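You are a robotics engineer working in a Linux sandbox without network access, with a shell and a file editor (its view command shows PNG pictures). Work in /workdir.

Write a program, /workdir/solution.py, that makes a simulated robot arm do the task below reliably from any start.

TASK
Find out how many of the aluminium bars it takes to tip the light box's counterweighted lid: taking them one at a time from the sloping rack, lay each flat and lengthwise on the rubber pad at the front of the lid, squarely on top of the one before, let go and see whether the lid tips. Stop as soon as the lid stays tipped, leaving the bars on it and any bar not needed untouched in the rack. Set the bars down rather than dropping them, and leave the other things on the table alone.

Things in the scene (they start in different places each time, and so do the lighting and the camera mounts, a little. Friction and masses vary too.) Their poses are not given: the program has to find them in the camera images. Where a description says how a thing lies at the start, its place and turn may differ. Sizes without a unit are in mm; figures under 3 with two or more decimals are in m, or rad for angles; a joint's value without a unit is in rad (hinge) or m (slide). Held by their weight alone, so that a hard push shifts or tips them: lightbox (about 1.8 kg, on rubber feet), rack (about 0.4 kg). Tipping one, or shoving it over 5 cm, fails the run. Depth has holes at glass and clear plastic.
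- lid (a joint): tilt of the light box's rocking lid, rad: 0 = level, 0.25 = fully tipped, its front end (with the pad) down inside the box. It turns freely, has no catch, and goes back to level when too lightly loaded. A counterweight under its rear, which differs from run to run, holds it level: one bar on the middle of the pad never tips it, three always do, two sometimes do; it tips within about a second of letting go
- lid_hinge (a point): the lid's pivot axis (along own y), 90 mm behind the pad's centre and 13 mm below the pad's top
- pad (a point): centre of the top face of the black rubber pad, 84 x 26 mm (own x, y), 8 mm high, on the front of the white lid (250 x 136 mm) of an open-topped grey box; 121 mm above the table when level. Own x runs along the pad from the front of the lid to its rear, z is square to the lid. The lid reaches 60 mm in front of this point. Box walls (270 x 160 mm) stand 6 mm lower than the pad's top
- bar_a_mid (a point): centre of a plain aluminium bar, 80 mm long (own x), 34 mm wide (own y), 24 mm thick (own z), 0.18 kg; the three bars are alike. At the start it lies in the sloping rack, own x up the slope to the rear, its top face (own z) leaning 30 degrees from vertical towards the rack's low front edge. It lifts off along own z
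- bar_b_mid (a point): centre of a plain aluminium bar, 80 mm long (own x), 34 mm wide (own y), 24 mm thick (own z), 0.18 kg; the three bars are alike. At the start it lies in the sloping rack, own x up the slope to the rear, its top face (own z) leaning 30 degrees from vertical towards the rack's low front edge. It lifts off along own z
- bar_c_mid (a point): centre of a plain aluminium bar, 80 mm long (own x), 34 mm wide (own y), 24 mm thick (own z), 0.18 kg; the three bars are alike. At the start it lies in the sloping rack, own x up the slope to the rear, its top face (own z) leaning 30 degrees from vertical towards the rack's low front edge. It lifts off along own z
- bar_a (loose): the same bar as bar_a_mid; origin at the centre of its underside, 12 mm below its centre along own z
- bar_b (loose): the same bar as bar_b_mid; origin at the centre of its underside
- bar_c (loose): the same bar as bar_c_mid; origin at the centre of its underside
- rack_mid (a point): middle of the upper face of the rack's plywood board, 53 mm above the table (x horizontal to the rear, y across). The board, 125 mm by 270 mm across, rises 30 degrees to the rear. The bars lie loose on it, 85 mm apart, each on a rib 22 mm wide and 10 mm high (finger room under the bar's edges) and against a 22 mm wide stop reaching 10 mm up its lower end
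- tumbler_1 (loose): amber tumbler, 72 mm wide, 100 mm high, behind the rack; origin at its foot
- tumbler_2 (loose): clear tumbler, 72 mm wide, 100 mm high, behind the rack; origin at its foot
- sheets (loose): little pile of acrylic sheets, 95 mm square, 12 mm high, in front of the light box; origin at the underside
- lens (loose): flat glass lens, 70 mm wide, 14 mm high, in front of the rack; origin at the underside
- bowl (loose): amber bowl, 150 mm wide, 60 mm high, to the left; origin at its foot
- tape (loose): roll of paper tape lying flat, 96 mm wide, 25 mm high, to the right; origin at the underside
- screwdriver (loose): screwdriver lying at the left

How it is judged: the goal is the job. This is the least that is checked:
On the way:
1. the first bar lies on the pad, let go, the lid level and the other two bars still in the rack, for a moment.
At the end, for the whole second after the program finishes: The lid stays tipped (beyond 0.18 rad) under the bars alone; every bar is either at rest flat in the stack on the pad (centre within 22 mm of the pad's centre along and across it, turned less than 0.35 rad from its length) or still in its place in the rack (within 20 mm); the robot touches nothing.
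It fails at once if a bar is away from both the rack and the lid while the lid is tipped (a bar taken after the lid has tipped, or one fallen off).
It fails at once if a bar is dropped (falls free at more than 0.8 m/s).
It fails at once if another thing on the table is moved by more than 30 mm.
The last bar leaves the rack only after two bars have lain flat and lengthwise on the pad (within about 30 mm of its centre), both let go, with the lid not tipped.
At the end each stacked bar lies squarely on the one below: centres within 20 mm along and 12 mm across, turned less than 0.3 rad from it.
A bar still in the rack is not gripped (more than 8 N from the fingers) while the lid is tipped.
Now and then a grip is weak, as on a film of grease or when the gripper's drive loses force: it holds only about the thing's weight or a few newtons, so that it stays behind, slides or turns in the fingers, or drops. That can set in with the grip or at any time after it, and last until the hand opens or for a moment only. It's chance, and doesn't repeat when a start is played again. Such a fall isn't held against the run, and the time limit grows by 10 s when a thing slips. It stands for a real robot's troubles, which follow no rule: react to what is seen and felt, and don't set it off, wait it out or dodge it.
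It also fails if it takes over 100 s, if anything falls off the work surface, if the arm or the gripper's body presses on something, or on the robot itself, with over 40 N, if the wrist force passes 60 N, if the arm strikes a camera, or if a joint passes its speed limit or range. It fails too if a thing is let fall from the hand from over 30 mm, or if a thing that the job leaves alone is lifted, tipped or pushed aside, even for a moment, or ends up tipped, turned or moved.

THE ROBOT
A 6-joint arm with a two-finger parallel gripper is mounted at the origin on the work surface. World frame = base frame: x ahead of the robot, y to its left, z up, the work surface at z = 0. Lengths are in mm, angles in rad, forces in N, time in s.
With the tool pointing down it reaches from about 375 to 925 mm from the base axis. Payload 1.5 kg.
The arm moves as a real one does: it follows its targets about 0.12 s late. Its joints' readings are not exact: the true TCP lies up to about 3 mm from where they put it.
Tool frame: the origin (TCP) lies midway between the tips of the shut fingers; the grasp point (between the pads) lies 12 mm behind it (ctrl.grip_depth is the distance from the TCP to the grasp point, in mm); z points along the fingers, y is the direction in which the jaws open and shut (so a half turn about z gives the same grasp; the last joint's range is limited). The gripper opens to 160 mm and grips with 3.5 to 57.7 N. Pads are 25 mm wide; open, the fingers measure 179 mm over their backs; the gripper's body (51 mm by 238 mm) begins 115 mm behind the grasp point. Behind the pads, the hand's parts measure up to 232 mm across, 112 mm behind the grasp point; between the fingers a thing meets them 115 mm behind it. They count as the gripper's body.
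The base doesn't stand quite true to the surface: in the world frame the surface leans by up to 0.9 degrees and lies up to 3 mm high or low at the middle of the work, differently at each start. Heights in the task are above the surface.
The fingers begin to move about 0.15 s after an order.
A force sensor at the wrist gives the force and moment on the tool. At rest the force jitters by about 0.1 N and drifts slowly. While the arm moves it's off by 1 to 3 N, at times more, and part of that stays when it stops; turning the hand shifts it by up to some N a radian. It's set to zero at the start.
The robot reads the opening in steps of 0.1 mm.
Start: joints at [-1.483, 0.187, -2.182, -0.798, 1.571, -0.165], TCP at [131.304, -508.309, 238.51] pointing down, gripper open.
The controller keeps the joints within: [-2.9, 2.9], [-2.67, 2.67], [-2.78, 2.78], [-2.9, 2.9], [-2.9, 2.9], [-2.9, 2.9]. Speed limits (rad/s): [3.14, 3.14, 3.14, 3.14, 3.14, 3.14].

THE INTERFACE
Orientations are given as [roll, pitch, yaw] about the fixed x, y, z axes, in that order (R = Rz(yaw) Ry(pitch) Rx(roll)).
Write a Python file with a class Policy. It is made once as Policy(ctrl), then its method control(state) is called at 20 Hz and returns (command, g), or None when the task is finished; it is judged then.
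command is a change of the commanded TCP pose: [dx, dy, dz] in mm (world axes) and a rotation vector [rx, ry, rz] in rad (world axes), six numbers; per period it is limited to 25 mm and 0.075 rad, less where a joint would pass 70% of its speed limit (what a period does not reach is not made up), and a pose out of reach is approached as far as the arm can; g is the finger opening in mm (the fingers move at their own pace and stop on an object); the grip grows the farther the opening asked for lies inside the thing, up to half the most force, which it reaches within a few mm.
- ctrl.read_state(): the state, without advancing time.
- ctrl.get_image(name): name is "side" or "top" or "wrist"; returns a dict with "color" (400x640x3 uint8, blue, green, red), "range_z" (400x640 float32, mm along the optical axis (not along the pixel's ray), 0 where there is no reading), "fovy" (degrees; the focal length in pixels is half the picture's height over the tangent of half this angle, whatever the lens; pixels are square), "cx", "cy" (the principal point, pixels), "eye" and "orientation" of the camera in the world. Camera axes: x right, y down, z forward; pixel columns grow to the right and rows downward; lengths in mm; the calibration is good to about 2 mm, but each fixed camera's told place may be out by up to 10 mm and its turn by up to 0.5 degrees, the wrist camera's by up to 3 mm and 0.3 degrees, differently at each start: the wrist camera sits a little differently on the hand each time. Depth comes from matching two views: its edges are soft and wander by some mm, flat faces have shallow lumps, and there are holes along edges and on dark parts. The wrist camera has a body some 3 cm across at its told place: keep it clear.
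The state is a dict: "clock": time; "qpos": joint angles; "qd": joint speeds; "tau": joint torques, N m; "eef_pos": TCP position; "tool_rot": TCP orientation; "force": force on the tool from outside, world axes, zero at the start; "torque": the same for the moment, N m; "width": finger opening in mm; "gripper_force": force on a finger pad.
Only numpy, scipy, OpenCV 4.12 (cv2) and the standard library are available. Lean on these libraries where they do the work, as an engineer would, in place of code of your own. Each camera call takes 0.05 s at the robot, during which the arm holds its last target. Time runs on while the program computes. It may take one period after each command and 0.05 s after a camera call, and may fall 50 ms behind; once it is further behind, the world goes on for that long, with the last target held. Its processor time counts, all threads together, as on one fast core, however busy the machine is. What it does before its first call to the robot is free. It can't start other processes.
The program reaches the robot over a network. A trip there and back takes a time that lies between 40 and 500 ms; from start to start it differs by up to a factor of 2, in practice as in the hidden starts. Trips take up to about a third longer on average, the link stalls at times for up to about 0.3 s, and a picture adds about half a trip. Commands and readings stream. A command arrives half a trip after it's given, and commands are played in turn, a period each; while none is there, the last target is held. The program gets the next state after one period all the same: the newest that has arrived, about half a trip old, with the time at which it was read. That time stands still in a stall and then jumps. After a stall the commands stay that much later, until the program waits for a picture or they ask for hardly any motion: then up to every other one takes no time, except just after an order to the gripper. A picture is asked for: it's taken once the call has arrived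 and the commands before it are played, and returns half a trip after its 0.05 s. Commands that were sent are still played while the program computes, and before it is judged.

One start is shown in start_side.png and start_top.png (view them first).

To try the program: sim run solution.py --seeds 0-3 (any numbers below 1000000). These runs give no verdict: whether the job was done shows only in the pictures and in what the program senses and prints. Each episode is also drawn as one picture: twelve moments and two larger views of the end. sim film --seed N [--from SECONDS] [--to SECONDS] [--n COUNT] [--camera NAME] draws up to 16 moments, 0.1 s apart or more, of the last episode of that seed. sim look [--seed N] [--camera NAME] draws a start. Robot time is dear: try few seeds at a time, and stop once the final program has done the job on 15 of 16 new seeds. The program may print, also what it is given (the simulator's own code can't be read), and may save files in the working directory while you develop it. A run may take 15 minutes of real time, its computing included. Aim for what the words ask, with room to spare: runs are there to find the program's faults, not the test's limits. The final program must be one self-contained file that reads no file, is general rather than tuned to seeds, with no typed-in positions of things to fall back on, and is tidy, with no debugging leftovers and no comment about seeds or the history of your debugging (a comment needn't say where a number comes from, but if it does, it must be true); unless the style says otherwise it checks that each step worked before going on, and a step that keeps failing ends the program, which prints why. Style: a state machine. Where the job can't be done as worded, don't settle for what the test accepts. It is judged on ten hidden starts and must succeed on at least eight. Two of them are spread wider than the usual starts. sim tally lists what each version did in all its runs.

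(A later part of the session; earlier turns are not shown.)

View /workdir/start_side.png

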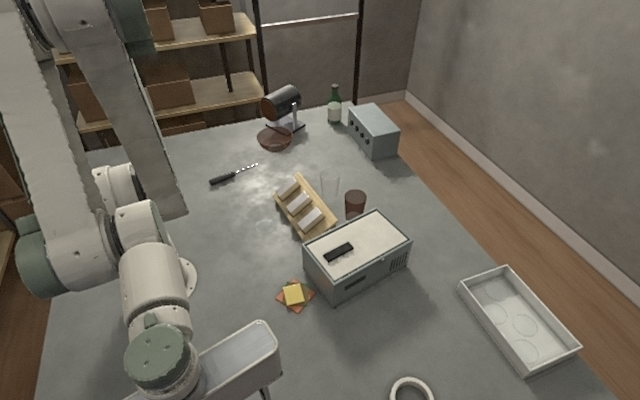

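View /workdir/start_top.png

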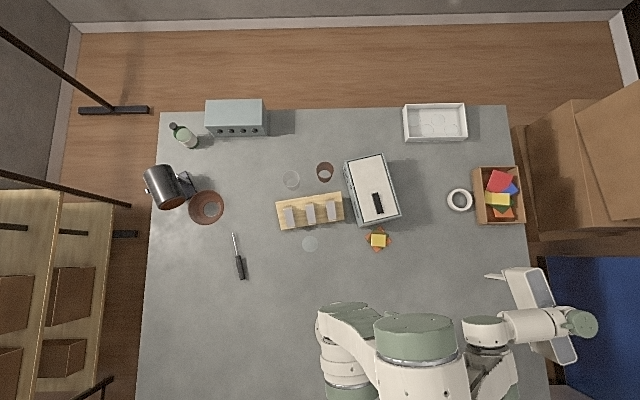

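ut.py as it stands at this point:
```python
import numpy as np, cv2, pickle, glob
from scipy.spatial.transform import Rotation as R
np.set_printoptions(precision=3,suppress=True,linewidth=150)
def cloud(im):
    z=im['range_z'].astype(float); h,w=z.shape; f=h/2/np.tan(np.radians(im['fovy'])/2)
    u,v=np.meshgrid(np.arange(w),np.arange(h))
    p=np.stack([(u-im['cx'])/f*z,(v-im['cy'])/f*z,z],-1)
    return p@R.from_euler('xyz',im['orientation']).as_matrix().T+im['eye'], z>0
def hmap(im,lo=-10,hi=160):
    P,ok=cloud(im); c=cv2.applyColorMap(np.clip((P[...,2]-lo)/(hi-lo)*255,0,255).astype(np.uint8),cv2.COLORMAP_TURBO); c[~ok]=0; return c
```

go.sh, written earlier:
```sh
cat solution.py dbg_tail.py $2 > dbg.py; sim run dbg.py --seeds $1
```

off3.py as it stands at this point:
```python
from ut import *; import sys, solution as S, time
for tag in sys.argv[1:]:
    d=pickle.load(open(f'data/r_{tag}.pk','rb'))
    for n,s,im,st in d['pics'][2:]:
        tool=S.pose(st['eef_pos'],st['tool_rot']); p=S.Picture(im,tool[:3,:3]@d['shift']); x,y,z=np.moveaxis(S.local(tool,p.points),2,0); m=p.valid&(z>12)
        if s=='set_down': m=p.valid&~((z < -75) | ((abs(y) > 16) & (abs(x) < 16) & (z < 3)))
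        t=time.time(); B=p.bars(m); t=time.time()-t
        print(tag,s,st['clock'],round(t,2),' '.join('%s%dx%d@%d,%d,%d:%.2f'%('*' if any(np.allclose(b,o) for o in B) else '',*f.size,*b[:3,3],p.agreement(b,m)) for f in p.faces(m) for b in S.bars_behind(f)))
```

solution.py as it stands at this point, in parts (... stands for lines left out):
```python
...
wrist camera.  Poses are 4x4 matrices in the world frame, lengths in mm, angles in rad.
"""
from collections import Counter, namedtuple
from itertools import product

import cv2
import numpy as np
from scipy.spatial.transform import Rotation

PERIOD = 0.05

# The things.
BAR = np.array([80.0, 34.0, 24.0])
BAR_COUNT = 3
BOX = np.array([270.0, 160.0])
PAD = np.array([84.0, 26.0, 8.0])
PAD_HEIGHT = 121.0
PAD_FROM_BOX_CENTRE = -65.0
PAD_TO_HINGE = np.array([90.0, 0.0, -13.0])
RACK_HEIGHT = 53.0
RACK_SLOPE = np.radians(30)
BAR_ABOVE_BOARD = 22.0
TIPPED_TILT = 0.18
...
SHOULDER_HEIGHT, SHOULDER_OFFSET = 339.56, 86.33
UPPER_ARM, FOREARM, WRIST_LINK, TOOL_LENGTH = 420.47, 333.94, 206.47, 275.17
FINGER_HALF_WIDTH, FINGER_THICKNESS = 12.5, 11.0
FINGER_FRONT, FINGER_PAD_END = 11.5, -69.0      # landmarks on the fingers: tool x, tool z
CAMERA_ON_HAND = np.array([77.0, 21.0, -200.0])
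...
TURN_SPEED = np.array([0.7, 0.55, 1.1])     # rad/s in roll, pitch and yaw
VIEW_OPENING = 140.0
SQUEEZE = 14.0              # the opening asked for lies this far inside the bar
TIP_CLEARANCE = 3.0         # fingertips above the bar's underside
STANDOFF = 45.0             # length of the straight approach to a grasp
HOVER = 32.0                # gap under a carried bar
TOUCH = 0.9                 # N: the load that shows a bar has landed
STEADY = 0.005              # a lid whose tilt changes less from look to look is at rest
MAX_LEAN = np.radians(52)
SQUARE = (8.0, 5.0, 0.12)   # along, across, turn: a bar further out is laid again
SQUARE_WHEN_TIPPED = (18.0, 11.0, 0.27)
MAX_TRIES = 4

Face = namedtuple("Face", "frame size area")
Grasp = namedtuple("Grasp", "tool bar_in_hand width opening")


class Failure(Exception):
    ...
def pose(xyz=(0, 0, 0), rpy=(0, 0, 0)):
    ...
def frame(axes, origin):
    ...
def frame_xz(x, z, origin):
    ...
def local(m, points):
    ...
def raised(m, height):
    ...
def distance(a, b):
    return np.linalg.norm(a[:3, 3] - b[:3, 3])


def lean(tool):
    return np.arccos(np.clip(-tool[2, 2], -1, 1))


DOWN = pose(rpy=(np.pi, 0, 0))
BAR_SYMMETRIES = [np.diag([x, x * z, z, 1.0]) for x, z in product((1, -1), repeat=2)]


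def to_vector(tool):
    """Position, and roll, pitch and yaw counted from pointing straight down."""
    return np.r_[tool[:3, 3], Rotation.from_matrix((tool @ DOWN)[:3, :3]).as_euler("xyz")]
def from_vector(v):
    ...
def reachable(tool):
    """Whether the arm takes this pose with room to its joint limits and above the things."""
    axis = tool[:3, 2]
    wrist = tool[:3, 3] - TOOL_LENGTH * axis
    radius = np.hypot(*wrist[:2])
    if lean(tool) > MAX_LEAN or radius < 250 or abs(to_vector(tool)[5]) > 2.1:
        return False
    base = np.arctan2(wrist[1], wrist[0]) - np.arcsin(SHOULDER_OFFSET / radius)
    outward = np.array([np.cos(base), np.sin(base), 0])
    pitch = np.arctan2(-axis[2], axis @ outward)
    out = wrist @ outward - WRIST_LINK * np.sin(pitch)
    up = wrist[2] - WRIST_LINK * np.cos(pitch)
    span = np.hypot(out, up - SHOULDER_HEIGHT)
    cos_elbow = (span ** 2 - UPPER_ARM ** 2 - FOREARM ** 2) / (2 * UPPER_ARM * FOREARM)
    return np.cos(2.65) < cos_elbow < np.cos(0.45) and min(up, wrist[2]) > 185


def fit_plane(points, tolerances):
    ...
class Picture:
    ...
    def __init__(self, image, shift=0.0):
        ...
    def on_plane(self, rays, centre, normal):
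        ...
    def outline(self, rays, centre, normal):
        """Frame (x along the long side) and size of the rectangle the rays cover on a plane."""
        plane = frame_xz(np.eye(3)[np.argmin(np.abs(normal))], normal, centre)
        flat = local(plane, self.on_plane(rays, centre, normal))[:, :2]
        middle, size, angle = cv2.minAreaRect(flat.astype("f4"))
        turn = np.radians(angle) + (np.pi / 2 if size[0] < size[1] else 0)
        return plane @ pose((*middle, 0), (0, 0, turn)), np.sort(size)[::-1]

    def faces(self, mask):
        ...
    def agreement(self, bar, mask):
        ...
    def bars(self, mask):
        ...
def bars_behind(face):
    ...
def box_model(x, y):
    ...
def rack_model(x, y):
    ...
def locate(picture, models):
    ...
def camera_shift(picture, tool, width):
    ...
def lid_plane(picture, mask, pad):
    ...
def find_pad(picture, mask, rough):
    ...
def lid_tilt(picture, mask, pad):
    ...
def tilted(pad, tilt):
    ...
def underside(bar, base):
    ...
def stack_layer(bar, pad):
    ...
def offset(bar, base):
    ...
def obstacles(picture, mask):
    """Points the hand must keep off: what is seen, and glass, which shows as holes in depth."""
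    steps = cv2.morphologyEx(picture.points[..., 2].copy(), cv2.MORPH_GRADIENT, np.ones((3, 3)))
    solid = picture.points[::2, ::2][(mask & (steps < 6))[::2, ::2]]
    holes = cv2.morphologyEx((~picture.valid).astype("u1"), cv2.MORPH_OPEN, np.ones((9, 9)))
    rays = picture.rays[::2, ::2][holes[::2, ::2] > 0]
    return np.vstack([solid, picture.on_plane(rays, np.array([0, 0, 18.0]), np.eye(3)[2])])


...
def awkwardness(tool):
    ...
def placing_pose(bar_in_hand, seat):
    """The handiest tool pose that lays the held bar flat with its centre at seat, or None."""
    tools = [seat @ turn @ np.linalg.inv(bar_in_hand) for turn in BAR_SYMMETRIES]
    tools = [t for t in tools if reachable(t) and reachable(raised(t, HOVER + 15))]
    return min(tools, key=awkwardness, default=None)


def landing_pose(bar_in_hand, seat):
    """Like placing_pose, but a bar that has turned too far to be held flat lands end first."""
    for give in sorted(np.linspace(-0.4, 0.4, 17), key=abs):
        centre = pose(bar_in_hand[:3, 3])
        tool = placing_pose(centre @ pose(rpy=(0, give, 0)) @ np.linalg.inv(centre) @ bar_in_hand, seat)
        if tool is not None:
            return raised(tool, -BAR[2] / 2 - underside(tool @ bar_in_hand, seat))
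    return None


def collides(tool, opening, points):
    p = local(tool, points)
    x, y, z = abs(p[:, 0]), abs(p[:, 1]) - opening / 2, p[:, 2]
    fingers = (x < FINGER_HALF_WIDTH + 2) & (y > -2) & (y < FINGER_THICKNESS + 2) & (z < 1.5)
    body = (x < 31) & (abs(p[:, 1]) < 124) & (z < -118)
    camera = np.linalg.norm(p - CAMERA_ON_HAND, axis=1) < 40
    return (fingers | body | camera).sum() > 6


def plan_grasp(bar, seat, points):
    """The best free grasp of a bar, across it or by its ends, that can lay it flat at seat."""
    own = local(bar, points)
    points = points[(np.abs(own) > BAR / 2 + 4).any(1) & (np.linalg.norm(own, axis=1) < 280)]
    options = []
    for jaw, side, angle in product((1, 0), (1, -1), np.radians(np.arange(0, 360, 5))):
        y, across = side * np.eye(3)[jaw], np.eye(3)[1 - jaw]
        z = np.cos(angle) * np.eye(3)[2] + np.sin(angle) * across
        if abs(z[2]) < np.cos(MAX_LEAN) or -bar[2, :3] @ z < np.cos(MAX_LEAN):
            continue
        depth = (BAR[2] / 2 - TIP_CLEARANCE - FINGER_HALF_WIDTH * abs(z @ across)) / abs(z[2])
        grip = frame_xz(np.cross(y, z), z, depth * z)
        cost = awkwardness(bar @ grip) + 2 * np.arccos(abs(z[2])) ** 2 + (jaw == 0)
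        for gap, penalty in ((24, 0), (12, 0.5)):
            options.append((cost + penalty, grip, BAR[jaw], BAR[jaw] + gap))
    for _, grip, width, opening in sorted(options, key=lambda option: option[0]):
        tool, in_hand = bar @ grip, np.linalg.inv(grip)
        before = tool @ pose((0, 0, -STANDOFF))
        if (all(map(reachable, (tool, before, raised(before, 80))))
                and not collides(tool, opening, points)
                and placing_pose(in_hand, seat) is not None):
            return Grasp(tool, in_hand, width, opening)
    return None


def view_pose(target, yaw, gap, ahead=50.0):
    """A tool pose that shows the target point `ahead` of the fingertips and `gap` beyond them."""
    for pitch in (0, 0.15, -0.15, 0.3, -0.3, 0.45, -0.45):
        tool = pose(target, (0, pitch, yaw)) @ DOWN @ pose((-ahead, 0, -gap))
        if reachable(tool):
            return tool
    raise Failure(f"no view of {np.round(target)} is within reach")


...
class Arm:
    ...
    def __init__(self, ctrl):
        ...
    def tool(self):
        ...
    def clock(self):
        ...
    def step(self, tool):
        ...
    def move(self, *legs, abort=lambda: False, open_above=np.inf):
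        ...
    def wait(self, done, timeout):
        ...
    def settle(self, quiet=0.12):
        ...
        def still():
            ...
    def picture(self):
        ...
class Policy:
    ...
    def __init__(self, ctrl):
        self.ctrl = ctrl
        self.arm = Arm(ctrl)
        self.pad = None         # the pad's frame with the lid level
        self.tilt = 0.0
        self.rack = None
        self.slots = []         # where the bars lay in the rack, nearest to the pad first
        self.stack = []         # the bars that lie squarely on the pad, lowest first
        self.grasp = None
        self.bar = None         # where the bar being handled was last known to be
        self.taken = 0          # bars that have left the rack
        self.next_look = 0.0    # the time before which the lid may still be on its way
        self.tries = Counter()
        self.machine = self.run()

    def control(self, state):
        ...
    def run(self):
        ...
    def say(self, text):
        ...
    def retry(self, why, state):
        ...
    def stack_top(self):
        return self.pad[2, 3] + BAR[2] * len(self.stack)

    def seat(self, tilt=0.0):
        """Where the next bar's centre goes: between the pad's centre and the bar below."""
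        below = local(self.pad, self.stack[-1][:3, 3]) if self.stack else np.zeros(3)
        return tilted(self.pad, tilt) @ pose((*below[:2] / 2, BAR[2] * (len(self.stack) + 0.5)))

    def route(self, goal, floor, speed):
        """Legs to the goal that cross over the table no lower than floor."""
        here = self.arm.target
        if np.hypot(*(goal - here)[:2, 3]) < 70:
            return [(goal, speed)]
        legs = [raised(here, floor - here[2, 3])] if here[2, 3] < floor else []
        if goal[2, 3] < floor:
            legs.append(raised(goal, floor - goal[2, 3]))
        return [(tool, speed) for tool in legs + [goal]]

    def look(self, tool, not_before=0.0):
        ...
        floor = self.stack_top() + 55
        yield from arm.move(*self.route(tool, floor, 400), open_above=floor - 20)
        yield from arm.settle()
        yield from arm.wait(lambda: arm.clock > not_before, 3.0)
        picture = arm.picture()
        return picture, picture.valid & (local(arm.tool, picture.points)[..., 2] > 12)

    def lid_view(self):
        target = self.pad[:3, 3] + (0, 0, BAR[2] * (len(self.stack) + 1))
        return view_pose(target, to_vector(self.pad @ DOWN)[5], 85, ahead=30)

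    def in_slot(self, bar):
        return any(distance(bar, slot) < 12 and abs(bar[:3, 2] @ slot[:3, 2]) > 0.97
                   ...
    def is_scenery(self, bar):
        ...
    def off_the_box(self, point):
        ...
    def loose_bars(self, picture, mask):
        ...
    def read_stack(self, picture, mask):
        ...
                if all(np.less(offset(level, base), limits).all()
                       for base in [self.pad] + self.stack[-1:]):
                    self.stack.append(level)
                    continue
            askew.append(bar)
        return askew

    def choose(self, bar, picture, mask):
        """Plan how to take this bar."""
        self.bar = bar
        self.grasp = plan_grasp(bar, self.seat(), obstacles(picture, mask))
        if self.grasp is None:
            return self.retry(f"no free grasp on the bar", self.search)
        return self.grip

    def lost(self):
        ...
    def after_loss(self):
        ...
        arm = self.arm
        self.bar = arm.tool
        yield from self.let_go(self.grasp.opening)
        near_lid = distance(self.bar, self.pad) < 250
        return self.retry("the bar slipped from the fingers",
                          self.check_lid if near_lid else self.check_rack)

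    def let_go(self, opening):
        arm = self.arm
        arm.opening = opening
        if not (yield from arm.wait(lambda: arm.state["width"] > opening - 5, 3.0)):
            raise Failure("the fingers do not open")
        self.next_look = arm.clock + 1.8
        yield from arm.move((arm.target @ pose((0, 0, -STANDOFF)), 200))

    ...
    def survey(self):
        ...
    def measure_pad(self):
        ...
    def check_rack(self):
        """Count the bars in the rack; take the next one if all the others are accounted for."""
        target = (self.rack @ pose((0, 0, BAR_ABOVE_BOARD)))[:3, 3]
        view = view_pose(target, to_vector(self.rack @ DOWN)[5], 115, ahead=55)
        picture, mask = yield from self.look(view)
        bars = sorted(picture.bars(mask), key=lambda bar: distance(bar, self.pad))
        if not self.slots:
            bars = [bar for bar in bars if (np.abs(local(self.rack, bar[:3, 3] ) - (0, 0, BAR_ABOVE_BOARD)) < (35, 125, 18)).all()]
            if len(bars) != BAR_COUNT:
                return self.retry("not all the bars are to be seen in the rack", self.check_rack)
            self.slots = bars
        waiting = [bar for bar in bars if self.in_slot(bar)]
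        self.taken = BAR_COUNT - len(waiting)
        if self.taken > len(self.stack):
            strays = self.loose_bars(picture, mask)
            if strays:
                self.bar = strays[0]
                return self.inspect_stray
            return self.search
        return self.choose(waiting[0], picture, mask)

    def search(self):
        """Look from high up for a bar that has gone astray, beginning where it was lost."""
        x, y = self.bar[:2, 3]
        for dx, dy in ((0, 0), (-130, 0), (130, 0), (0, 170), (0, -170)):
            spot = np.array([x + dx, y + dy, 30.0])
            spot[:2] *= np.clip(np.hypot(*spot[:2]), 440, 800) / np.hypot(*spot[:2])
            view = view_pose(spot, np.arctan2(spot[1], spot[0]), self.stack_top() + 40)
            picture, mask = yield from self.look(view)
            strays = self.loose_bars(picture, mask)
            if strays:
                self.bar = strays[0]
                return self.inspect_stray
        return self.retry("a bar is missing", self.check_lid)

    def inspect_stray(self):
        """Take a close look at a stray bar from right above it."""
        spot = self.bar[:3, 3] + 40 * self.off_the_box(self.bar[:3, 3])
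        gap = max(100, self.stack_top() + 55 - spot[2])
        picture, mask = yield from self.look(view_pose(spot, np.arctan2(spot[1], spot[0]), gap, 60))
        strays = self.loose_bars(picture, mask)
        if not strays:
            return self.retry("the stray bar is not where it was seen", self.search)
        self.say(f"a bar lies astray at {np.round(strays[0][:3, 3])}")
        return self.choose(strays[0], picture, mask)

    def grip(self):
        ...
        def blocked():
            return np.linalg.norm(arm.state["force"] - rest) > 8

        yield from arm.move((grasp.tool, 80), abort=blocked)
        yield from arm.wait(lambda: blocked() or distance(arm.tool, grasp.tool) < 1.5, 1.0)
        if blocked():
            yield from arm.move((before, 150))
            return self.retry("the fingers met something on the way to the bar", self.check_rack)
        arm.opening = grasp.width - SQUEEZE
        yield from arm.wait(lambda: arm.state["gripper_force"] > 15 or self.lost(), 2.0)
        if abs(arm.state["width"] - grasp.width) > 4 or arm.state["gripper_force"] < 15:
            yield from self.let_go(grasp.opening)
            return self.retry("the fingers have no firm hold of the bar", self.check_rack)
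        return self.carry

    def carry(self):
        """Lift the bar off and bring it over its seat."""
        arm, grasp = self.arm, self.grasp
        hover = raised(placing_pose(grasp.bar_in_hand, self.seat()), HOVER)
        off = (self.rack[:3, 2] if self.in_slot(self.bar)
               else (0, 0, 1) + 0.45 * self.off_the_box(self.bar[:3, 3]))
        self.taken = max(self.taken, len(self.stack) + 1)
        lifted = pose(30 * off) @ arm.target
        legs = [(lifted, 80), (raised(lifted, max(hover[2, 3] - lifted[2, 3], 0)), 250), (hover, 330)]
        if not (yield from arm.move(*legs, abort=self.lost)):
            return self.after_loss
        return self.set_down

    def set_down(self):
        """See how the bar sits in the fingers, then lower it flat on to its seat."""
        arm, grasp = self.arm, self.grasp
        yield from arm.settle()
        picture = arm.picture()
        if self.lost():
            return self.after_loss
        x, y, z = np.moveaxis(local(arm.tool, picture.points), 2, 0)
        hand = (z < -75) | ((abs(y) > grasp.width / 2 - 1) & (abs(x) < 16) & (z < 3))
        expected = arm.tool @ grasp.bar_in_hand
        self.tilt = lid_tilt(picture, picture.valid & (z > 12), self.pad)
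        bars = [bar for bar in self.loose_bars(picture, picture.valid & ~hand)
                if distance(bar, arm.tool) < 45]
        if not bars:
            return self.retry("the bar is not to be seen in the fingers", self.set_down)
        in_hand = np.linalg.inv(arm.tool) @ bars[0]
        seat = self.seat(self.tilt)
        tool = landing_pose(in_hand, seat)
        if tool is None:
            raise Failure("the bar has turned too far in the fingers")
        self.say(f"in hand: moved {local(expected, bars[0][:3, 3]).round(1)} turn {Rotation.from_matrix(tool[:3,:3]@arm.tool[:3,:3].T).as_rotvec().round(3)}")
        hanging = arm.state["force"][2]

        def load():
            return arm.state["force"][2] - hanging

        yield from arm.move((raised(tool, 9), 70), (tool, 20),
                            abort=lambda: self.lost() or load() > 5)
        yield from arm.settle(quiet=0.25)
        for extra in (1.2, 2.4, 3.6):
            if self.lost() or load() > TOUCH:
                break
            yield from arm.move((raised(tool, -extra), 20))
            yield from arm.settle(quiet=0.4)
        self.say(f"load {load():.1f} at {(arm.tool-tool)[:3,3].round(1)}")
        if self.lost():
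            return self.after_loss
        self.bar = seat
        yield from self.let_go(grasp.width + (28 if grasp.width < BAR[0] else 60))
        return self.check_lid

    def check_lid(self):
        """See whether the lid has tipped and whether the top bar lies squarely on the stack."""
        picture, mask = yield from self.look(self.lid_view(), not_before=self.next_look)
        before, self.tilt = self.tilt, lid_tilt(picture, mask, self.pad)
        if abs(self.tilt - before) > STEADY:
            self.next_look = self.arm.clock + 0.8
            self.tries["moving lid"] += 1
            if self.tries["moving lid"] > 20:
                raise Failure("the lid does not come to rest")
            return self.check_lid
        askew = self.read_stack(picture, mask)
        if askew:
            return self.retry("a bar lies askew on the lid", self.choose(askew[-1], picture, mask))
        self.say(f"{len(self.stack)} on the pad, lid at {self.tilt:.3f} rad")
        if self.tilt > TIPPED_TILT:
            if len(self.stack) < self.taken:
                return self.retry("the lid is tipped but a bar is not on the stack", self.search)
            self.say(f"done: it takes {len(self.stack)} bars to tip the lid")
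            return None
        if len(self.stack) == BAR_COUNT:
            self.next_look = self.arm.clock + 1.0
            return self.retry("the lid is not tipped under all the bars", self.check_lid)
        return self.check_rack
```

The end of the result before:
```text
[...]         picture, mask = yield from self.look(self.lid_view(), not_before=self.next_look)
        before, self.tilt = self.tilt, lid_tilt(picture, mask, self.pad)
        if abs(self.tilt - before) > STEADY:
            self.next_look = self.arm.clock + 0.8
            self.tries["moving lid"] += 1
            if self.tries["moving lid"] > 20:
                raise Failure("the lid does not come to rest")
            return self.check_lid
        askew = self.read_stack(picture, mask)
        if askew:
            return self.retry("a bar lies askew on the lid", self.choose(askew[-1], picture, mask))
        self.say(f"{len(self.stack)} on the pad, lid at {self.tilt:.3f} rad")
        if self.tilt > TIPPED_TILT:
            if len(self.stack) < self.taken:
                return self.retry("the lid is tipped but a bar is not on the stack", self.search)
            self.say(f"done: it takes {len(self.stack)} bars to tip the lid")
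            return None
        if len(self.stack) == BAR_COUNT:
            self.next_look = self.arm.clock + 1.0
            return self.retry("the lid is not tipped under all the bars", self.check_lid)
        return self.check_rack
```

```bash
cd /workdir; python3 - <<'E'
s=open('solution.py').read()
def rep(a,b):
    global s
    assert s.count(a)==1,(s.count(a),a); s=s.replace(a,b)
def between(a,b,new):
    global s
    i=s.index(a); j=s.index(b,i); s=s[:i]+new+s[j:]
between('def landing_pose','def collides','''def landing_pose(bar_in_hand, seat):
    """Like placing_pose, but a bar that has turned too far to be held flat lands end first."""
    for give in sorted(np.linspace(-0.4, 0.4, 17), key=abs):
        axes = pose(rpy=(0, give, 0))[:3, :3] @ bar_in_hand[:3, :3]
        tool = placing_pose(frame(axes, bar_in_hand[:3, 3]), seat)
        if tool is not None:
            return raised(tool, -BAR[2] / 2 - underside(tool @ bar_in_hand, seat))
    return None


''')
between('def plan_grasp','def view_pose','''def without(points, bar):
    """The points round a bar that are not its own."""
    own = local(bar, points)
    return points[(np.abs(own) > BAR / 2 + 4).any(1) & (np.linalg.norm(own, axis=1) < 280)]


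def laying_grips():
    """Tool frames on a bar, across it or by its ends, that keep clear of what it is laid on."""
    for jaw, side, angle in product((1, 0), (1, -1), np.radians(np.arange(0, 360, 5))):
        across, along_z = np.sin(angle), np.cos(angle)
        if abs(along_z) > np.cos(MAX_LEAN):
            y, z = side * AXES[jaw], across * AXES[1 - jaw] + along_z * AXES[2]
            depth = (BAR[2] / 2 - TIP_CLEARANCE - FINGER_HALF_WIDTH * abs(across)) / abs(along_z)
            cost = 2 * np.arccos(abs(along_z)) ** 2 + (jaw == 0)
            yield frame_xz(np.cross(y, z), z, depth * z), BAR[jaw], cost


def shifting_grips():
    """Tool frames on a bar that serve to move it, whichever face it lies on."""
    for jaw, side, angle, shift in product(range(3), (1, -1), np.radians(np.arange(0, 360, 15)),
                                           (0, -20, 20)):
        y, z = side * AXES[jaw], np.cos(angle) * AXES[jaw - 1] + np.sin(angle) * AXES[jaw - 2]
        if jaw or not shift:
            yield frame_xz(np.cross(y, z), z, 4 * z + shift * AXES[0]), BAR[jaw], abs(shift) / 40


def free_grasps(bar, grips, points):
    """The grips that the hand can take on a bar among the obstacle points, the best first."""
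    options = []
    for grip, width, cost in grips:
        if lean(bar @ grip) < MAX_LEAN:
            cost += awkwardness(bar @ grip)
            options += [(cost, grip, width, width + 24), (cost + 0.5, grip, width, width + 12)]
    for _, grip, width, opening in sorted(options, key=lambda option: option[0]):
        tool = bar @ grip
        before = tool @ pose((0, 0, -STANDOFF))
        if (all(map(reachable, (tool, before, raised(before, 80))))
                and not collides(tool, opening, points)):
            yield Grasp(tool, np.linalg.inv(grip), width, opening)


def plan_laying(bar, seat, points):
    """The best grasp of a bar from which it can be laid flat at seat, or None."""
    grasps = free_grasps(bar, laying_grips(), without(points, bar))
    return next((g for g in grasps if placing_pose(g.bar_in_hand, seat) is not None), None)


def plan_shifting(bar, seat, points, table):
    """For a hemmed-in bar: a grasp, and a pose on open table where it can be taken for laying."""
    points = without(points, bar)
    grasp = next(free_grasps(bar, shifting_grips(), points), None)
    if grasp is None:
        return None, None
    upright = np.argmax(np.abs(bar[2, :3]))
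    up = bar[:3, upright] * np.sign(bar[2, upright])
    resting = Rotation.align_vectors([table[:3, 2]], [up])[0].as_matrix() @ bar[:3, :3]
    seen = local(table, points)
    ground, things = KDTree(seen[abs(seen[:, 2]) < 6, :2]), KDTree(seen[seen[:, 2] > 8, :2])
    spots = local(table, bar[:3, 3])[:2] + np.mgrid[-200:201:25, -200:201:25].reshape(2, -1).T
    room = np.minimum(things.query(spots)[0], 110) * (ground.query(spots)[0] < 6)
    for k in np.argsort(-room, kind="stable")[:8]:
        if room[k] < 65:
            break
        near = ground.data[ground.query_ball_point(spots[k], 30)]
        height = np.median(seen[abs(seen[:, 2]) < 6][ground.query_ball_point(spots[k], 30), 2])
        centre = (table @ pose((*spots[k], height + BAR[upright] / 2)))[:3, 3]
        for turn in (0, 0.8, -0.8, 1.6):
            parked = frame(Rotation.from_rotvec(turn * table[:3, 2]).as_matrix() @ resting, centre)
            tool = parked @ np.linalg.inv(grasp.bar_in_hand)
            if (reachable(tool) and not collides(tool, grasp.opening, points)
                    and plan_laying(parked, seat, points)):
                return grasp, parked
    return None, None


''')
rep('''        near = ground.data[ground.query_ball_point(spots[k], 30)]
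        height = np.median(seen[abs(seen[:, 2]) < 6][ground.query_ball_point(spots[k], 30), 2])
''','''        height = np.median(floor[ground.query_ball_point(spots[k], 30), 2])
''')
rep('''    ground, things = KDTree(seen[abs(seen[:, 2]) < 6, :2]), KDTree(seen[seen[:, 2] > 8, :2])
''','''    floor = seen[abs(seen[:, 2]) < 6]
    ground, things = KDTree(floor[:, :2]), KDTree(seen[seen[:, 2] > 8, :2])
''')
rep('from scipy.spatial.transform','from scipy.spatial import KDTree\nfrom scipy.spatial.transform')
rep('DOWN = pose(rpy','AXES = np.eye(3)\nDOWN = pose(rpy')
rep('np.eye(3)[np.argmin','AXES[np.argmin'); rep('18.0]), np.eye(3)[2])','18.0]), AXES[2])')
rep('MAX_TRIES = 4','MAX_TRIES = 5')
between('    def route(','    def lid_view','''    def look(self, view, not_before=0.0):
        """Take the empty hand to a view: the picture, and which of its pixels are not the hand."""
        arm = self.arm
        floor = self.stack_top() + 45
        if distance(arm.target, view) > 5:
            stops = [raised(tool, floor - tool[2, 3]) for tool in (arm.target, view)
                     if tool[2, 3] < floor] + [view]
            yield from arm.move(*((tool, 400) for tool in stops), open_above=floor - 10)
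        yield from arm.settle()
        yield from arm.wait(lambda: arm.clock > not_before, 3.0)
        picture = arm.picture()
        return picture, picture.valid & (local(arm.tool, picture.points)[..., 2] > 12)

''')
between('    def choose(','    def let_go','''    def choose(self, bar, picture, mask, finder):
        """Plan how to take a bar that the state finder has seen; return the next state."""
        self.bar, self.finder, self.parking = bar, finder, None
        points = obstacles(picture, mask)
        self.grasp = plan_laying(bar, self.seat(), points)
        if self.grasp is None:
            table = self.pad @ pose((0, 0, -PAD_HEIGHT))
            self.grasp, self.parking = plan_shifting(bar, self.seat(), points, table)
        if self.grasp is None:
            return self.retry("the bar offers no free grasp", finder)
        return self.grip

    def lost(self):
        return self.arm.state["width"] < self.grasp.width - 6

    def lower(self, tool):
        """Lower the held bar to this tool pose, and a little further if it is not felt to land."""
        arm = self.arm
        hanging = arm.state["force"][2]

        def load():
            return arm.state["force"][2] - hanging

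        yield from arm.move((raised(tool, 9), 70), (tool, 20),
                            abort=lambda: self.lost() or load() > 5)
        yield from arm.settle(quiet=0.25)
        for extra in (1.2, 2.4, 3.6):
            if self.lost() or load() > TOUCH:
                break
            yield from arm.move((raised(tool, -extra), 20))
            yield from arm.settle(quiet=0.4)
        self.say(f"load {load():.1f} at {(arm.tool-tool)[:3,3].round(1)}")

''')
rep('''        self.grasp = None
''','''        self.grasp = None
        self.finder = None      # the state that picked the bar being handled
        self.parking = None     # where that bar goes first if it cannot be laid from its grasp
''')
rep('self.choose(waiting[0], picture, mask)','self.choose(waiting[0], picture, mask, self.check_rack)')
rep('self.choose(strays[0], picture, mask)','self.choose(strays[0], picture, mask, self.inspect_stray)')
rep('''            return self.retry("a bar lies askew on the lid", self.choose(askew[-1], picture, mask))''','''            return self.retry("a bar lies askew on the lid",
                              self.choose(askew[-1], picture, mask, self.check_lid))''')
rep('way to the bar", self.check_rack)','way to the bar", self.finder)')
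rep('hold of the bar", self.check_rack)','hold of the bar", self.finder)')
between('    def search(','            view = view_pose(spot','''    def search(self):
        """Look for a missing bar between box and rack, where it was lost, and round about."""
        side = np.sign(local(self.pad, self.rack[:3, 3])[1])
        places = [self.pad @ pose((10, 140 * side, 0)), self.bar, self.pad @ pose((-140, 0, 0)),
                  self.rack @ pose((-130, 0, 0)), self.pad @ pose((10, -140 * side, 0)),
                  self.pad @ pose((190, 140 * side, 0))]
        for place in places:
            spot = np.r_[place[:2, 3], 30.0]
            spot[:2] *= np.clip(np.hypot(*spot[:2]), 440, 800) / np.hypot(*spot[:2])
''')
between('    def carry(','    def check_lid','''    def carry(self):
        """Lift the bar off and bring it over its seat, or over the place where it is parked."""
        arm, in_hand = self.arm, self.grasp.bar_in_hand
        self.taken = max(self.taken, len(self.stack) + 1)
        if self.parking is None:
            hover = raised(placing_pose(in_hand, self.seat()), HOVER)
        else:
            hover = raised(self.parking @ np.linalg.inv(in_hand), self.stack_top() + 15)
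        off = (self.rack[:3, 2] if self.in_slot(self.bar)
               else AXES[2] + 0.45 * self.off_the_box(self.bar[:3, 3]))
        lifted = pose(30 * off) @ arm.target
        high = raised(lifted, max(hover[2, 3] - lifted[2, 3], 0))
        if not (yield from arm.move((lifted, 80), (high, 250), (hover, 330), abort=self.lost)):
            return self.recover
        return self.set_down if self.parking is None else self.park

    def set_down(self):
        """See how the bar sits in the fingers, lower it flat on to its seat and let go."""
        arm, grasp = self.arm, self.grasp
        yield from arm.settle()
        picture = arm.picture()
        if self.lost():
            return self.recover
        x, y, z = np.moveaxis(local(arm.tool, picture.points), 2, 0)
        hand = (z < -75) | ((abs(y) > grasp.width / 2 - 1) & (abs(x) < 16) & (z < 3))
        self.tilt = lid_tilt(picture, picture.valid & (z > 12), self.pad)
        held = [bar for bar in self.loose_bars(picture, picture.valid & ~hand)
                if distance(bar, arm.tool) < 45]
        if not held:
            self.say("the bar is felt but not seen in the fingers: laying it as it was gripped")
        in_hand = np.linalg.inv(arm.tool) @ held[0] if held else grasp.bar_in_hand
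        self.bar = self.seat(self.tilt)
        tool = landing_pose(in_hand, self.bar)
        if tool is None:
            raise Failure("the bar has turned too far in the fingers to be laid")
        self.say(f"in hand: moved {(in_hand-grasp.bar_in_hand)[:3,3].round(1)} turn {Rotation.from_matrix(tool[:3,:3]@arm.tool[:3,:3].T).as_rotvec().round(3)}")
        yield from self.lower(tool)
        if self.lost():
            return self.recover
        yield from self.let_go(grasp.width + (28 if grasp.width < BAR[0] else 60))
        return self.check_lid

    def park(self):
        """Put a bar that was hemmed in down on open table, to take it anew."""
        tool = self.parking @ np.linalg.inv(self.grasp.bar_in_hand)
        yield from self.arm.move((raised(tool, HOVER), 250), abort=self.lost)
        yield from self.arm.settle()
        if not self.lost():
            yield from self.lower(tool)
        if self.lost():
            return self.recover
        self.bar = self.parking
        yield from self.let_go(self.grasp.opening)
        return self.retry("the bar had to be moved to open table first", self.inspect_stray)

    def recover(self):
        """The bar has left the fingers: back off, and look first where it most likely is."""
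        hand = self.arm.tool
        yield from self.let_go(self.grasp.opening)
        if distance(hand, self.pad) < 170 and hand[2, 3] > self.pad[2, 3] - 20:
            state = self.check_lid
        elif distance(hand, self.grasp.tool) < 90:
            state = self.finder
        else:
            self.bar, state = hand, self.check_rack
        return self.retry("the bar slipped from the fingers", state)

''')
rep('''            bars = [bar for bar in bars if (np.abs(local(self.rack, bar[:3, 3] ) - (0, 0, BAR_ABOVE_BOARD)) < (35, 125, 18)).all()]
''','''            bars = [bar for bar in bars
                    if (np.abs(local(middle, bar[:3, 3])) < (35, 125, 18)).all()]
''')
rep('''        target = (self.rack @ pose((0, 0, BAR_ABOVE_BOARD)))[:3, 3]
        view = view_pose(target, to''','''        middle = self.rack @ pose((0, 0, BAR_ABOVE_BOARD))
        view = view_pose(middle[:3, 3], to''')
open('solution.py','w').write(s)
E
cat > off4.py <<'E'
from ut import *; import sys, solution as S, time
class C:
    def read_state(s): return dict(eef_pos=np.zeros(3),tool_rot=np.zeros(3),width=70,clock=0)
for tag in sys.argv[1:]:
    d=pickle.load(open(f'data/r_{tag}.pk','rb')); P=S.Policy(C()); P.pad=d['pad']; P.rack=d['rack']; P.slots=d['slots']; P.bar=S.raised(P.pad,-200)
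    for n,s,im,st in d['pics'][2:]:
        if s!='inspect_stray': continue
        tool=S.pose(st['eef_pos'],st['tool_rot']); p=S.Picture(im,tool[:3,:3]@d['shift']); m=p.valid&(S.local(tool,p.points)[...,2]>12)
        b=P.loose_bars(p,m)[0]; t=time.time(); g,k=S.plan_shifting(b,P.seat(),S.obstacles(p,m),P.pad@S.pose((0,0,-121)))
        print(tag,b[:3,3],g and (S.to_vector(g.tool),g.opening,S.to_vector(k@np.linalg.inv(g.bar_in_hand)),k[:3,3]),time.time()-t)
E
OMP_NUM_THREADS=1 python3 off4.py 3262_665 2985_701 3058_464 3030_766
```

```text
3262_665 [520.844   4.609  16.007] (array([520.812,   4.584,  12.008,  -0.01 ,   0.002,  -0.687]), np.float64(104.0), array([ 351.357, -221.853,   13.909,   -0.007,    0.004,   -0.687]), array([ 351.385, -221.842,   17.909])) 0.0668191909790039
3262_665 [520.174   5.042  15.972] (array([520.142,   5.03 ,  11.972,  -0.007,   0.004,  -0.665]), np.float64(104.0), array([ 350.687, -221.42 ,   13.962,   -0.006,    0.004,   -0.665]), array([ 350.715, -221.409,   17.961])) 0.06339573860168457
3262_665 [520.578   4.896  15.978] (array([520.575,   4.853,  11.979,  -0.009,  -0.006,  -0.686]), np.float64(104.0), array([ 351.091, -221.566,   13.904,   -0.007,    0.004,   -0.686]), array([ 351.119, -221.555,   17.904])) 0.06450104713439941
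3262_665 [521.073   5.309  15.965] (array([521.078,   5.274,  11.965,  -0.006,  -0.006,  -0.675]), np.float64(104.0), array([ 351.587, -221.153,   13.964,   -0.007,    0.004,   -0.675]), array([ 351.615, -221.142,   17.964])) 0.06315946578979492
2985_701 [536.795 -42.237  14.403] None 0.04981231689453125
3058_464 [527.906 -14.154  12.052] None 0.04748654365539551
3030_766 [501.151 134.755  11.514] None 0.055132389068603516
3030_766 [500.611 135.319  11.522] None 0.0506131649017334
```

```bash
cd /workdir; python3 - <<'E'
s=open('solution.py').read()
i=s.index('    spots = local(table'); j=s.index('        for turn in (0, 0.8')
s=s[:i]+'''    shifts = np.mgrid[-200:201:25, -200:201:25].reshape(2, -1).T
    spots = local(table, bar[:3, 3])[:2] + shifts
    room = things.query(spots)[0]
    radius = np.linalg.norm(spots - local(table, np.zeros(3))[:2], axis=1)
    usable = (room > 65) & (ground.query(spots)[0] < 6) & (radius > 400) & (radius < 800)
    merit = np.minimum(room, 100) - 0.15 * np.linalg.norm(shifts, axis=1)
    for spot in spots[usable][np.argsort(-merit[usable])[:10]]:
        height = np.median(floor[ground.query_ball_point(spot, 30), 2])
        centre = (table @ pose((*spot, height + BAR[upright] / 2)))[:3, 3]
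'''+s[j:]
s=s.replace("BAR[jaw], abs(shift) / 40","BAR[jaw], abs(shift) / 40 + (jaw == 0)")
s=s.replace('''            yield frame_xz(np.cross(y, z), z, 4 * z + shift * AXES[0]), BAR[jaw], abs(shift) / 40 + (jaw == 0)''','''            cost = abs(shift) / 40 + (jaw == 0)
            yield frame_xz(np.cross(y, z), z, 4 * z + shift * AXES[0]), BAR[jaw], cost''')
open('solution.py','w').write(s)
E
OMP_NUM_THREADS=1 python3 off4.py 3262_665 2985_701 3058_464 3030_766
(cat inj.py; echo "FRAC=(0.12,0.14);WHICH=[0]") > i1.py; sh go.sh 9 i1.py | grep -v -E "layer"
(cat inj.py; echo "FRAC=(0.72,0.999);WHICH=[0,1]") > i1.py; sh go.sh 12-14 i1.py
```

```text
3262_665 [520.844   4.609  16.007] (array([520.812,   4.584,  12.008,   0.002,   0.01 ,   0.883]), np.float64(48.0), array([414.715,  39.842,  12.626,  -0.002,   0.007,   0.083]), array([414.743,  39.853,  16.626])) 0.10070300102233887
3262_665 [520.174   5.042  15.972] (array([520.142,   5.03 ,  11.972,   0.004,   0.007,   0.906]), np.float64(48.0), array([414.044,  40.275,  12.618,  -0.002,   0.007,   0.106]), array([414.073,  40.286,  16.618])) 0.10097193717956543
3262_665 [520.578   4.896  15.978] (array([520.575,   4.853,  11.979,  -0.006,   0.009,   0.884]), np.float64(48.0), array([414.449,  40.129,  12.61 ,  -0.002,   0.007,   0.084]), array([414.477,  40.14 ,  16.61 ])) 0.10035061836242676
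3262_665 [521.073   5.309  15.965] (array([521.078,   5.274,  11.965,  -0.006,   0.006,   0.895]), np.float64(48.0), array([414.944,  40.542,  12.601,  -0.002,   0.007,   0.095]), array([414.972,  40.553,  16.601])) 0.10179424285888672
2985_701 [536.795 -42.237  14.403] (array([536.823, -42.282,  10.404,  -0.013,  -0.001,   0.483]), np.float64(48.0), array([493.82 ,  -6.521,  10.074,  -0.006,   0.001,   0.483]), array([493.812,  -6.497,  14.074])) 0.058454036712646484
3058_464 [527.906 -14.154  12.052] (array([527.813, -14.156,   8.053,  -0.012,   0.02 ,  -0.53 ]), np.float64(58.0), array([409.005,  31.928,   9.864,   0.004,   0.015,  -0.53 ]), array([409.048,  31.884,  13.864])) 0.056745290756225586
3030_766 [501.151 134.755  11.514] (array([501.137, 134.717,   7.514,  -0.005,  -0.009,  -1.378]), np.float64(104.0), array([487.285,  56.914,   7.857,  -0.008,   0.   ,  -1.378]), array([487.315,  56.919,  11.857])) 0.08268284797668457
3030_766 [500.611 135.319  11.522] (array([500.604, 135.283,   7.522,  -0.003,  -0.008,  -1.387]), np.float64(104.0), array([486.744,  57.478,   7.8  ,  -0.008,   0.   ,  -1.387]), array([486.773,  57.483,  11.8  ])) 0.08275938034057617
seed 9: ran (61.64 s, 1.1 s of it while the program computed)
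  peaks (forces smoothed over 0.04 s; joint_speed as a share of its limit): {'wrist_N': 8.07, 'joint_speed': 0.46}
  printed:
    INJECT 10.6583 0.14 [513.  86. 157.]
    [ 12.9 s] the bar slipped from the fingers
    [ 14.3 s] 0 on the pad, lid at 0.000 rad
    [ 18.2 s] a bar lies astray at [551. -10.  11.]
    [ 25.6 s] in hand: moved [ 1.   0.  -0.5] turn [0.005 0.007 0.002]
    [ 27.8 s] load 8.2 at [ 0.7 -0.3 -0.3]
    [ 31.8 s] 1 on the pad, lid at 0.000 rad
    [ 40.8 s] in hand: moved [-0.6 -0.2 -0.8] turn [-0.003  0.    -0.008]
    [ 42.3 s] load 1.8 at [ 0.3 -0.3  0.4]
    [ 44.8 s] 2 on the pad, lid at 0.000 rad
    [ 54.2 s] in hand: moved [-1.1 -0.5 -0.5] turn [ 0.007 -0.007  0.008]
    [ 56.5 s] load 1.7 at [ 0.1 -0.1 -1.3]
    [ 60.2 s] 3 on the pad, lid at 0.251 rad
    [ 60.2 s] done: it takes 3 bars to tip the lid
    tag 3262_665 shift [-1.3 -0.6  0.5] pad [582.06, -104.64, 120.04, -0.0, 0.01, 0.13] rack [507.5, 217.5, 53.0, -0.0, -0.52, 0.35]
seed 9 drawn, picture: /workdir/pics/film_23_9.png
1 run
seed 12: ran (58.02 s, 0.88 s of it while the program computed)
  peaks (forces smoothed over 0.04 s; joint_speed as a share of its limit): {'wrist_N': 4.52, 'joint_speed': 0.43}
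  printed:
    INJECT 12.5667 0.81 [451. -90. 160.]
    [ 14.9 s] the bar slipped from the fingers
    [ 16.3 s] a bar lies askew on the lid
    [ 22.9 s] in hand: moved [-0.7 -0.  -0.2] turn [0.002 0.001 0.016]
    [ 24.4 s] load 3.8 at [ 0.1 -0.   0.2]
    [ 28.3 s] layer 0 [[0.04, 0.89, 0.0]] z 12.2
    [ 28.3 s] 1 on the pad, lid at -0.000 rad
    [ 37.6 s] in hand: moved [-1.  -0.3 -0.1] turn [ 0.006 -0.001 -0.003]
    [ 39.2 s] load 2.5 at [ 0.2 -0.2  0.3]
    [ 41.7 s] layer 1 [[0.16, 0.86, 0.02], [0.14, 0.04, 0.03]] z 36.0
    [ 41.7 s] 2 on the pad, lid at -0.000 rad
    [ 51.6 s] in hand: moved [-1.  -0.6  0.2] turn [-0.002 -0.003  0.012]
    [ 53.1 s] load 1.3 at [ 0.1 -0.3  0.2]
    [ 56.6 s] layer 2 [[1.88, 0.13, 0.01], [1.7, 0.82, 0.01]] z 60.0
    [ 56.6 s] 3 on the pad, lid at 0.250 rad
    [ 56.6 s] done: it takes 3 bars to tip the lid
    tag 2908_857 shift [-2.3  0.8  1.9] pad [434.11, -145.67, 123.02, -0.0, -0.01, -0.15] rack [562.5, 252.5, 53.0, -0.0, -0.52, -0.07]
seed 13: ran (32.12 s, 0.65 s of it while the program computed)
  peaks (forces smoothed over 0.04 s; joint_speed as a share of its limit): {'wrist_N': 5.43, 'joint_speed': 0.43}
  printed:
    [ 13.4 s] in hand: moved [-1.2 -0.6 -0.2] turn [-0.005 -0.002  0.009]
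    [ 15.4 s] load 6.0 at [ 0.1 -0.1 -0.9]
    [ 17.8 s] layer 0 [[0.17, 0.64, 0.01]] z 12.1
    [ 17.8 s] 1 on the pad, lid at 0.000 rad
    INJECT 26.0417 0.96 [ 476. -107.  182.]
    [ 28.2 s] the bar slipped from the fingers
    [ 30.7 s] layer 1 [[5.77, 1.53, 0.0], [5.58, 0.78, 0.01]] z 36.0
    [ 30.7 s] 2 on the pad, lid at 0.251 rad
    [ 30.7 s] done: it takes 2 bars to tip the lid
    tag 3314_697 shift [-1.4 -1.   1.8] pad [477.85, -116.2, 120.9, 0.0, 0.01, -0.12] rack [487.5, 247.5, 53.0, -0.0, -0.52, 0.07]
seed 14: ran (42.48 s, 0.84 s of it while the program computed)
  peaks (forces smoothed over 0.04 s; joint_speed as a share of its limit): {'wrist_N': 2.72, 'joint_speed': 0.41}
  printed:
    INJECT 11.1 0.91 [ 577. -134.  161.]
    [ 13.2 s] the bar slipped from the fingers
    [ 14.6 s] a bar lies askew on the lid
    [ 21.5 s] in hand: moved [-0.6 -0.   0.7] turn [-0.002 -0.004  0.   ]
    [ 23.1 s] load 0.9 at [0.2 0.1 0.2]
    [ 27.0 s] layer 0 [[0.26, 1.09, 0.0]] z 12.0
    [ 27.0 s] 1 on the pad, lid at 0.001 rad
    [ 35.3 s] in hand: moved [-0.3 -0.1 -0.4] turn [ 0.004 -0.013 -0.006]
    [ 37.5 s] load 3.9 at [ 0.1 -0.  -1. ]
    [ 41.0 s] layer 1 [[0.86, 1.28, 0.02], [0.64, 0.27, 0.02]] z 35.9
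    [ 41.0 s] 2 on the pad, lid at 0.250 rad
    [ 41.0 s] done: it takes 2 bars to tip the lid
    tag 3167_883 shift [-0.3 -0.1  1.1] pad [587.61, -149.06, 123.0, -0.0, -0.01, 0.19] rack [487.5, 122.5, 53.0, -0.0, -0.52, 0.28]
seed 12 drawn, picture: /workdir/pics/film_26_12.png
seed 13 drawn, picture: /workdir/pics/film_26_13.png
seed 14 drawn, picture: /workdir/pics/film_26_14.png
3 run
```

```bash
cd /workdir; python3 - <<'E'
s=open('solution.py').read()
a='''    if lean(tool) > MAX_LEAN or radius < 250 or abs(to_vector(tool)[5]) > 2.1:
        return False
    base = np.arctan2(wrist[1], wrist[0]) - np.arcsin(SHOULDER_OFFSET / radius)
'''
assert a in s
s=s.replace(a,'''    if lean(tool) > MAX_LEAN or radius < 250:
        return False
    base = np.arctan2(wrist[1], wrist[0]) - np.arcsin(SHOULDER_OFFSET / radius)
    yaw = to_vector(tool)[5]
    if max(abs(yaw), abs(yaw - base)) > 2.3:
        return False
''')
open('solution.py','w').write(s)
E
cat > off5.py <<'E'
from ut import *; import solution as S
for f in sorted(glob.glob('data/r_*')):
    d=pickle.load(open(f,'rb')); p=S.Picture(d['pics'][0][2]); r=S.locate(p,(S.box_model,S.rack_model)); o=[]
    for k in (0,1):
        q=S.Picture(d['pics'][0][2]); l=S.local(r[k][0],q.points); m=(abs(l[...,0])<(150,70)[k])&(abs(l[...,1])<(95,145)[k]); q.points[m,2]=0
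        a=S.locate(q,((S.box_model,S.rack_model)[k],))[0]; o+=[r[k][1],a[1],*a[0][:2,3]]
    print(np.round(o), np.round(S.local(d['pad'],(r[0][0]@S.pose((-65,0,121)))[:3,3])), np.round(S.local(d['rack'],d['slots'][0][:3,3])),np.round(S.local(d['rack'],d['slots'][2][:3,3])))
none=np.array([[0,0,-500.]])
for rr in (400,430,470,600,750,820):
  o=''
  for rp in (380,420,600,750,830):
    ok=0
    for ya in (-.9,0,.9):
      for yp in (-.7,0,.7):
        bar=S.pose((rr,0,72),(0,-np.pi/6,ya)); ok+=all(S.plan_laying(bar,S.pose((rp,0,z),(0,0,yp)),none) is not None for z in (133,181))
    o+=' %d:%d'%(rp,ok)
  print(rr,o)
E
OMP_NUM_THREADS=1 python3 off5.py
(cat inj.py; cat <<'E'
FRAC=(0.2,0.3);WHICH=[0]
_pl=plan_laying; _n=[0]
def plan_laying(bar,seat,points):
    if bar[2,3]<30 and not _n[0]: _n[0]=1; return None
    return _pl(bar,seat,points)
E
) > i1.py; sh go.sh 15 i1.py
cat > i2.py <<'E'

_P2=Policy; _lg=laying_grips
def laying_grips():
    for g,w,c in _lg(): yield pose((OFF,0,0))@g,w,c
OFF=12
class Policy(_P2):
    def __init__(s,c): super().__init__(c); s.n={}
    def control(s,st):
        r=super().control(st)
        if r is not None and s.name()=='carry' and s.arm.target[2,3]>140:
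            k=len(s.stack); s.n[k]=s.n.get(k,0)+1
            if s.n[k]<(6,12,20)[k]: return r[0],33.85
        return r
E
sh go.sh 16 i2.py
```

```text
[  28.   58.  862.  422.   20.   51.  782. -448.] [-2.  1.  1.] [ -1. -84.  26.] [ 4. 90. 26.]
[  30.   58.  862.  428.   20.   51.  468. -512.] [-1.  2. -2.] [ -1. -90.  24.] [-9. 81. 28.]
[  28.   61.  862.  428.   20.   51.  548. -512.] [ 7.  6. -2.] [-10.  83.  27.] [ -5. -87.  21.]
[  32.   57.  858.  428.   20.   51.  512. -512.] [-9.  4.  4.] [ 3. 89. 19.] [  7. -81.  17.]
[  29.   60.  862.  418.   21.   51.  802. -488.] [ 9.  1. -3.] [-5. 91. 27.] [ -5. -80.  24.]
[ 29.  60. 862. 418.  20.  49. 632. 152.] [-4.  1.  4.] [ -6. -83.  25.] [-4. 83. 27.]
[  30.   58.  862.  408.   20.   51.  862. -512.] [ 1. -8.  0.] [-1. 92. 22.] [ -2. -77.  24.]
[  30.   59.  862.  422.   19.   50.  512. -512.] [-2.  4. -2.] [-2. 84. 28.] [ -1. -85.  26.]
[  31.   59.  862.  418.   19.   51.  802. -492.] [ 3. -9.  3.] [ -0. -77.  19.] [-6. 91. 24.]
[  30.   59.  862.  422.   21.   51.  438. -512.] [-6.  1. -1.] [ 1. 79. 23.] [ -4. -85.  24.]
[ 30.  57. 862. 432.  20.  50. 602. 228.] [-5. 11.  1.] [  2. -88.  20.] [ 3. 76. 20.]
[  29.   58.  862.  432.   18.   51.  802. -482.] [ 3.  8. -2.] [ -6. -92.  26.] [-4. 73. 25.]
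[  26.   58.  862.  422.   20.   51.  452. -512.] [-2.  1. -2.] [ 1. 89. 25.] [  3. -80.  24.]
[  30.   63.  508.  218.   19.   51.  472. -512.] [6. 2. 1.] [-14. -85.  30.] [-18.  82.  32.]
[  29.   63.  862.  418.   18.   51.  802. -482.] [9. 9. 0.] [-11. -92.  31.] [-9. 79. 30.]
400  380:9 420:9 600:9 750:8 830:6
430  380:9 420:9 600:9 750:8 830:6
470  380:9 420:9 600:9 750:9 830:8
600  380:9 420:9 600:9 750:9 830:9
750  380:9 420:9 600:9 750:9 830:9
820  380:9 420:9 600:9 750:9 830:9
seed 15: ran (61.1 s, 0.95 s of it while the program computed)
  peaks (forces smoothed over 0.04 s; joint_speed as a share of its limit): {'wrist_N': 3.36, 'joint_speed': 0.38}
  printed:
    INJECT 12.4833 0.25 [569. -44. 158.]
    [ 14.7 s] the bar slipped from the fingers
    [ 16.3 s] 0 on the pad, lid at 0.000 rad
    [ 20.9 s] a bar lies astray at [576.  12.   8.]
    [ 29.9 s] load 4.0 at [ 0.9 -0.2 -0.6]
    [ 31.0 s] the bar had to be moved to open table first
    [ 33.4 s] a bar lies astray at [582.  36.   9.]
    [ 40.1 s] in hand: moved [ 1.8  0.2 -0.7] turn [-0.003 -0.002  0.015]
    [ 41.6 s] load 3.4 at [0.4 0.3 0.5]
    [ 44.1 s] layer 0 [[0.82, 1.54, 0.01]] z 12.2
    [ 44.1 s] 1 on the pad, lid at -0.000 rad
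    [ 54.5 s] in hand: moved [ 0.5 -0.5 -0.3] turn [ 0.01  -0.003  0.019]
    [ 56.0 s] load 1.3 at [0.4 0.3 0.4]
    [ 59.6 s] layer 1 [[0.95, 1.56, 0.02], [0.17, 0.09, 0.03]] z 36.0
    [ 59.6 s] 2 on the pad, lid at 0.250 rad
    [ 59.6 s] done: it takes 2 bars to tip the lid
    tag 3251_364 shift [-1.7  3.3  1.9] pad [526.22, 315.58, 120.94, 0.02, 0.01, -0.22] rack [567.5, -247.5, 53.0, -0.0, -0.52, -0.49]
seed 15 drawn, picture: /workdir/pics/film_27_15.png
1 run
seed 16: ran (52.06 s, 0.81 s of it while the program computed)
  peaks (forces smoothed over 0.04 s; joint_speed as a share of its limit): {'wrist_N': 6.46, 'joint_speed': 0.35}
  printed:
    [ 14.3 s] in hand: moved [-0.7 -0.9 -0. ] turn [-0.006  0.001  0.001]
    [ 16.4 s] load 7.3 at [ 0.2 -0.2 -0.7]
    [ 18.9 s] layer 0 [[0.47, 0.86, 0.0]] z 12.0
    [ 18.9 s] 1 on the pad, lid at -0.000 rad
    [ 29.0 s] in hand: moved [-1.1 -0.9  0.3] turn [ 0.013 -0.003  0.016]
    [ 31.1 s] load 5.4 at [ 0.1 -0.2 -0.8]
    [ 33.6 s] layer 1 [[0.03, 1.77, 0.02], [0.43, 1.07, 0.02]] z 35.9
    [ 33.6 s] 2 on the pad, lid at -0.000 rad
    [ 44.9 s] in hand: moved [ 0.1 -0.7  0.7] turn [ 0.002 -0.003 -0.012]
    [ 47.0 s] load 2.4 at [ 0.  -0.1 -1. ]
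    [ 50.6 s] layer 2 [[1.41, 1.73, 0.01], [1.47, 0.04, 0.01]] z 59.9
    [ 50.6 s] 3 on the pad, lid at 0.250 rad
    [ 50.6 s] done: it takes 3 bars to tip the lid
    tag 2833_705 shift [0.1 0.9 2.2] pad [514.8, -329.52, 126.3, -0.0, 0.0, -0.07] rack [422.5, 237.5, 53.0, -0.0, -0.52, 0.42]
seed 16 drawn, picture: /workdir/pics/film_28_16.png
1 run
```

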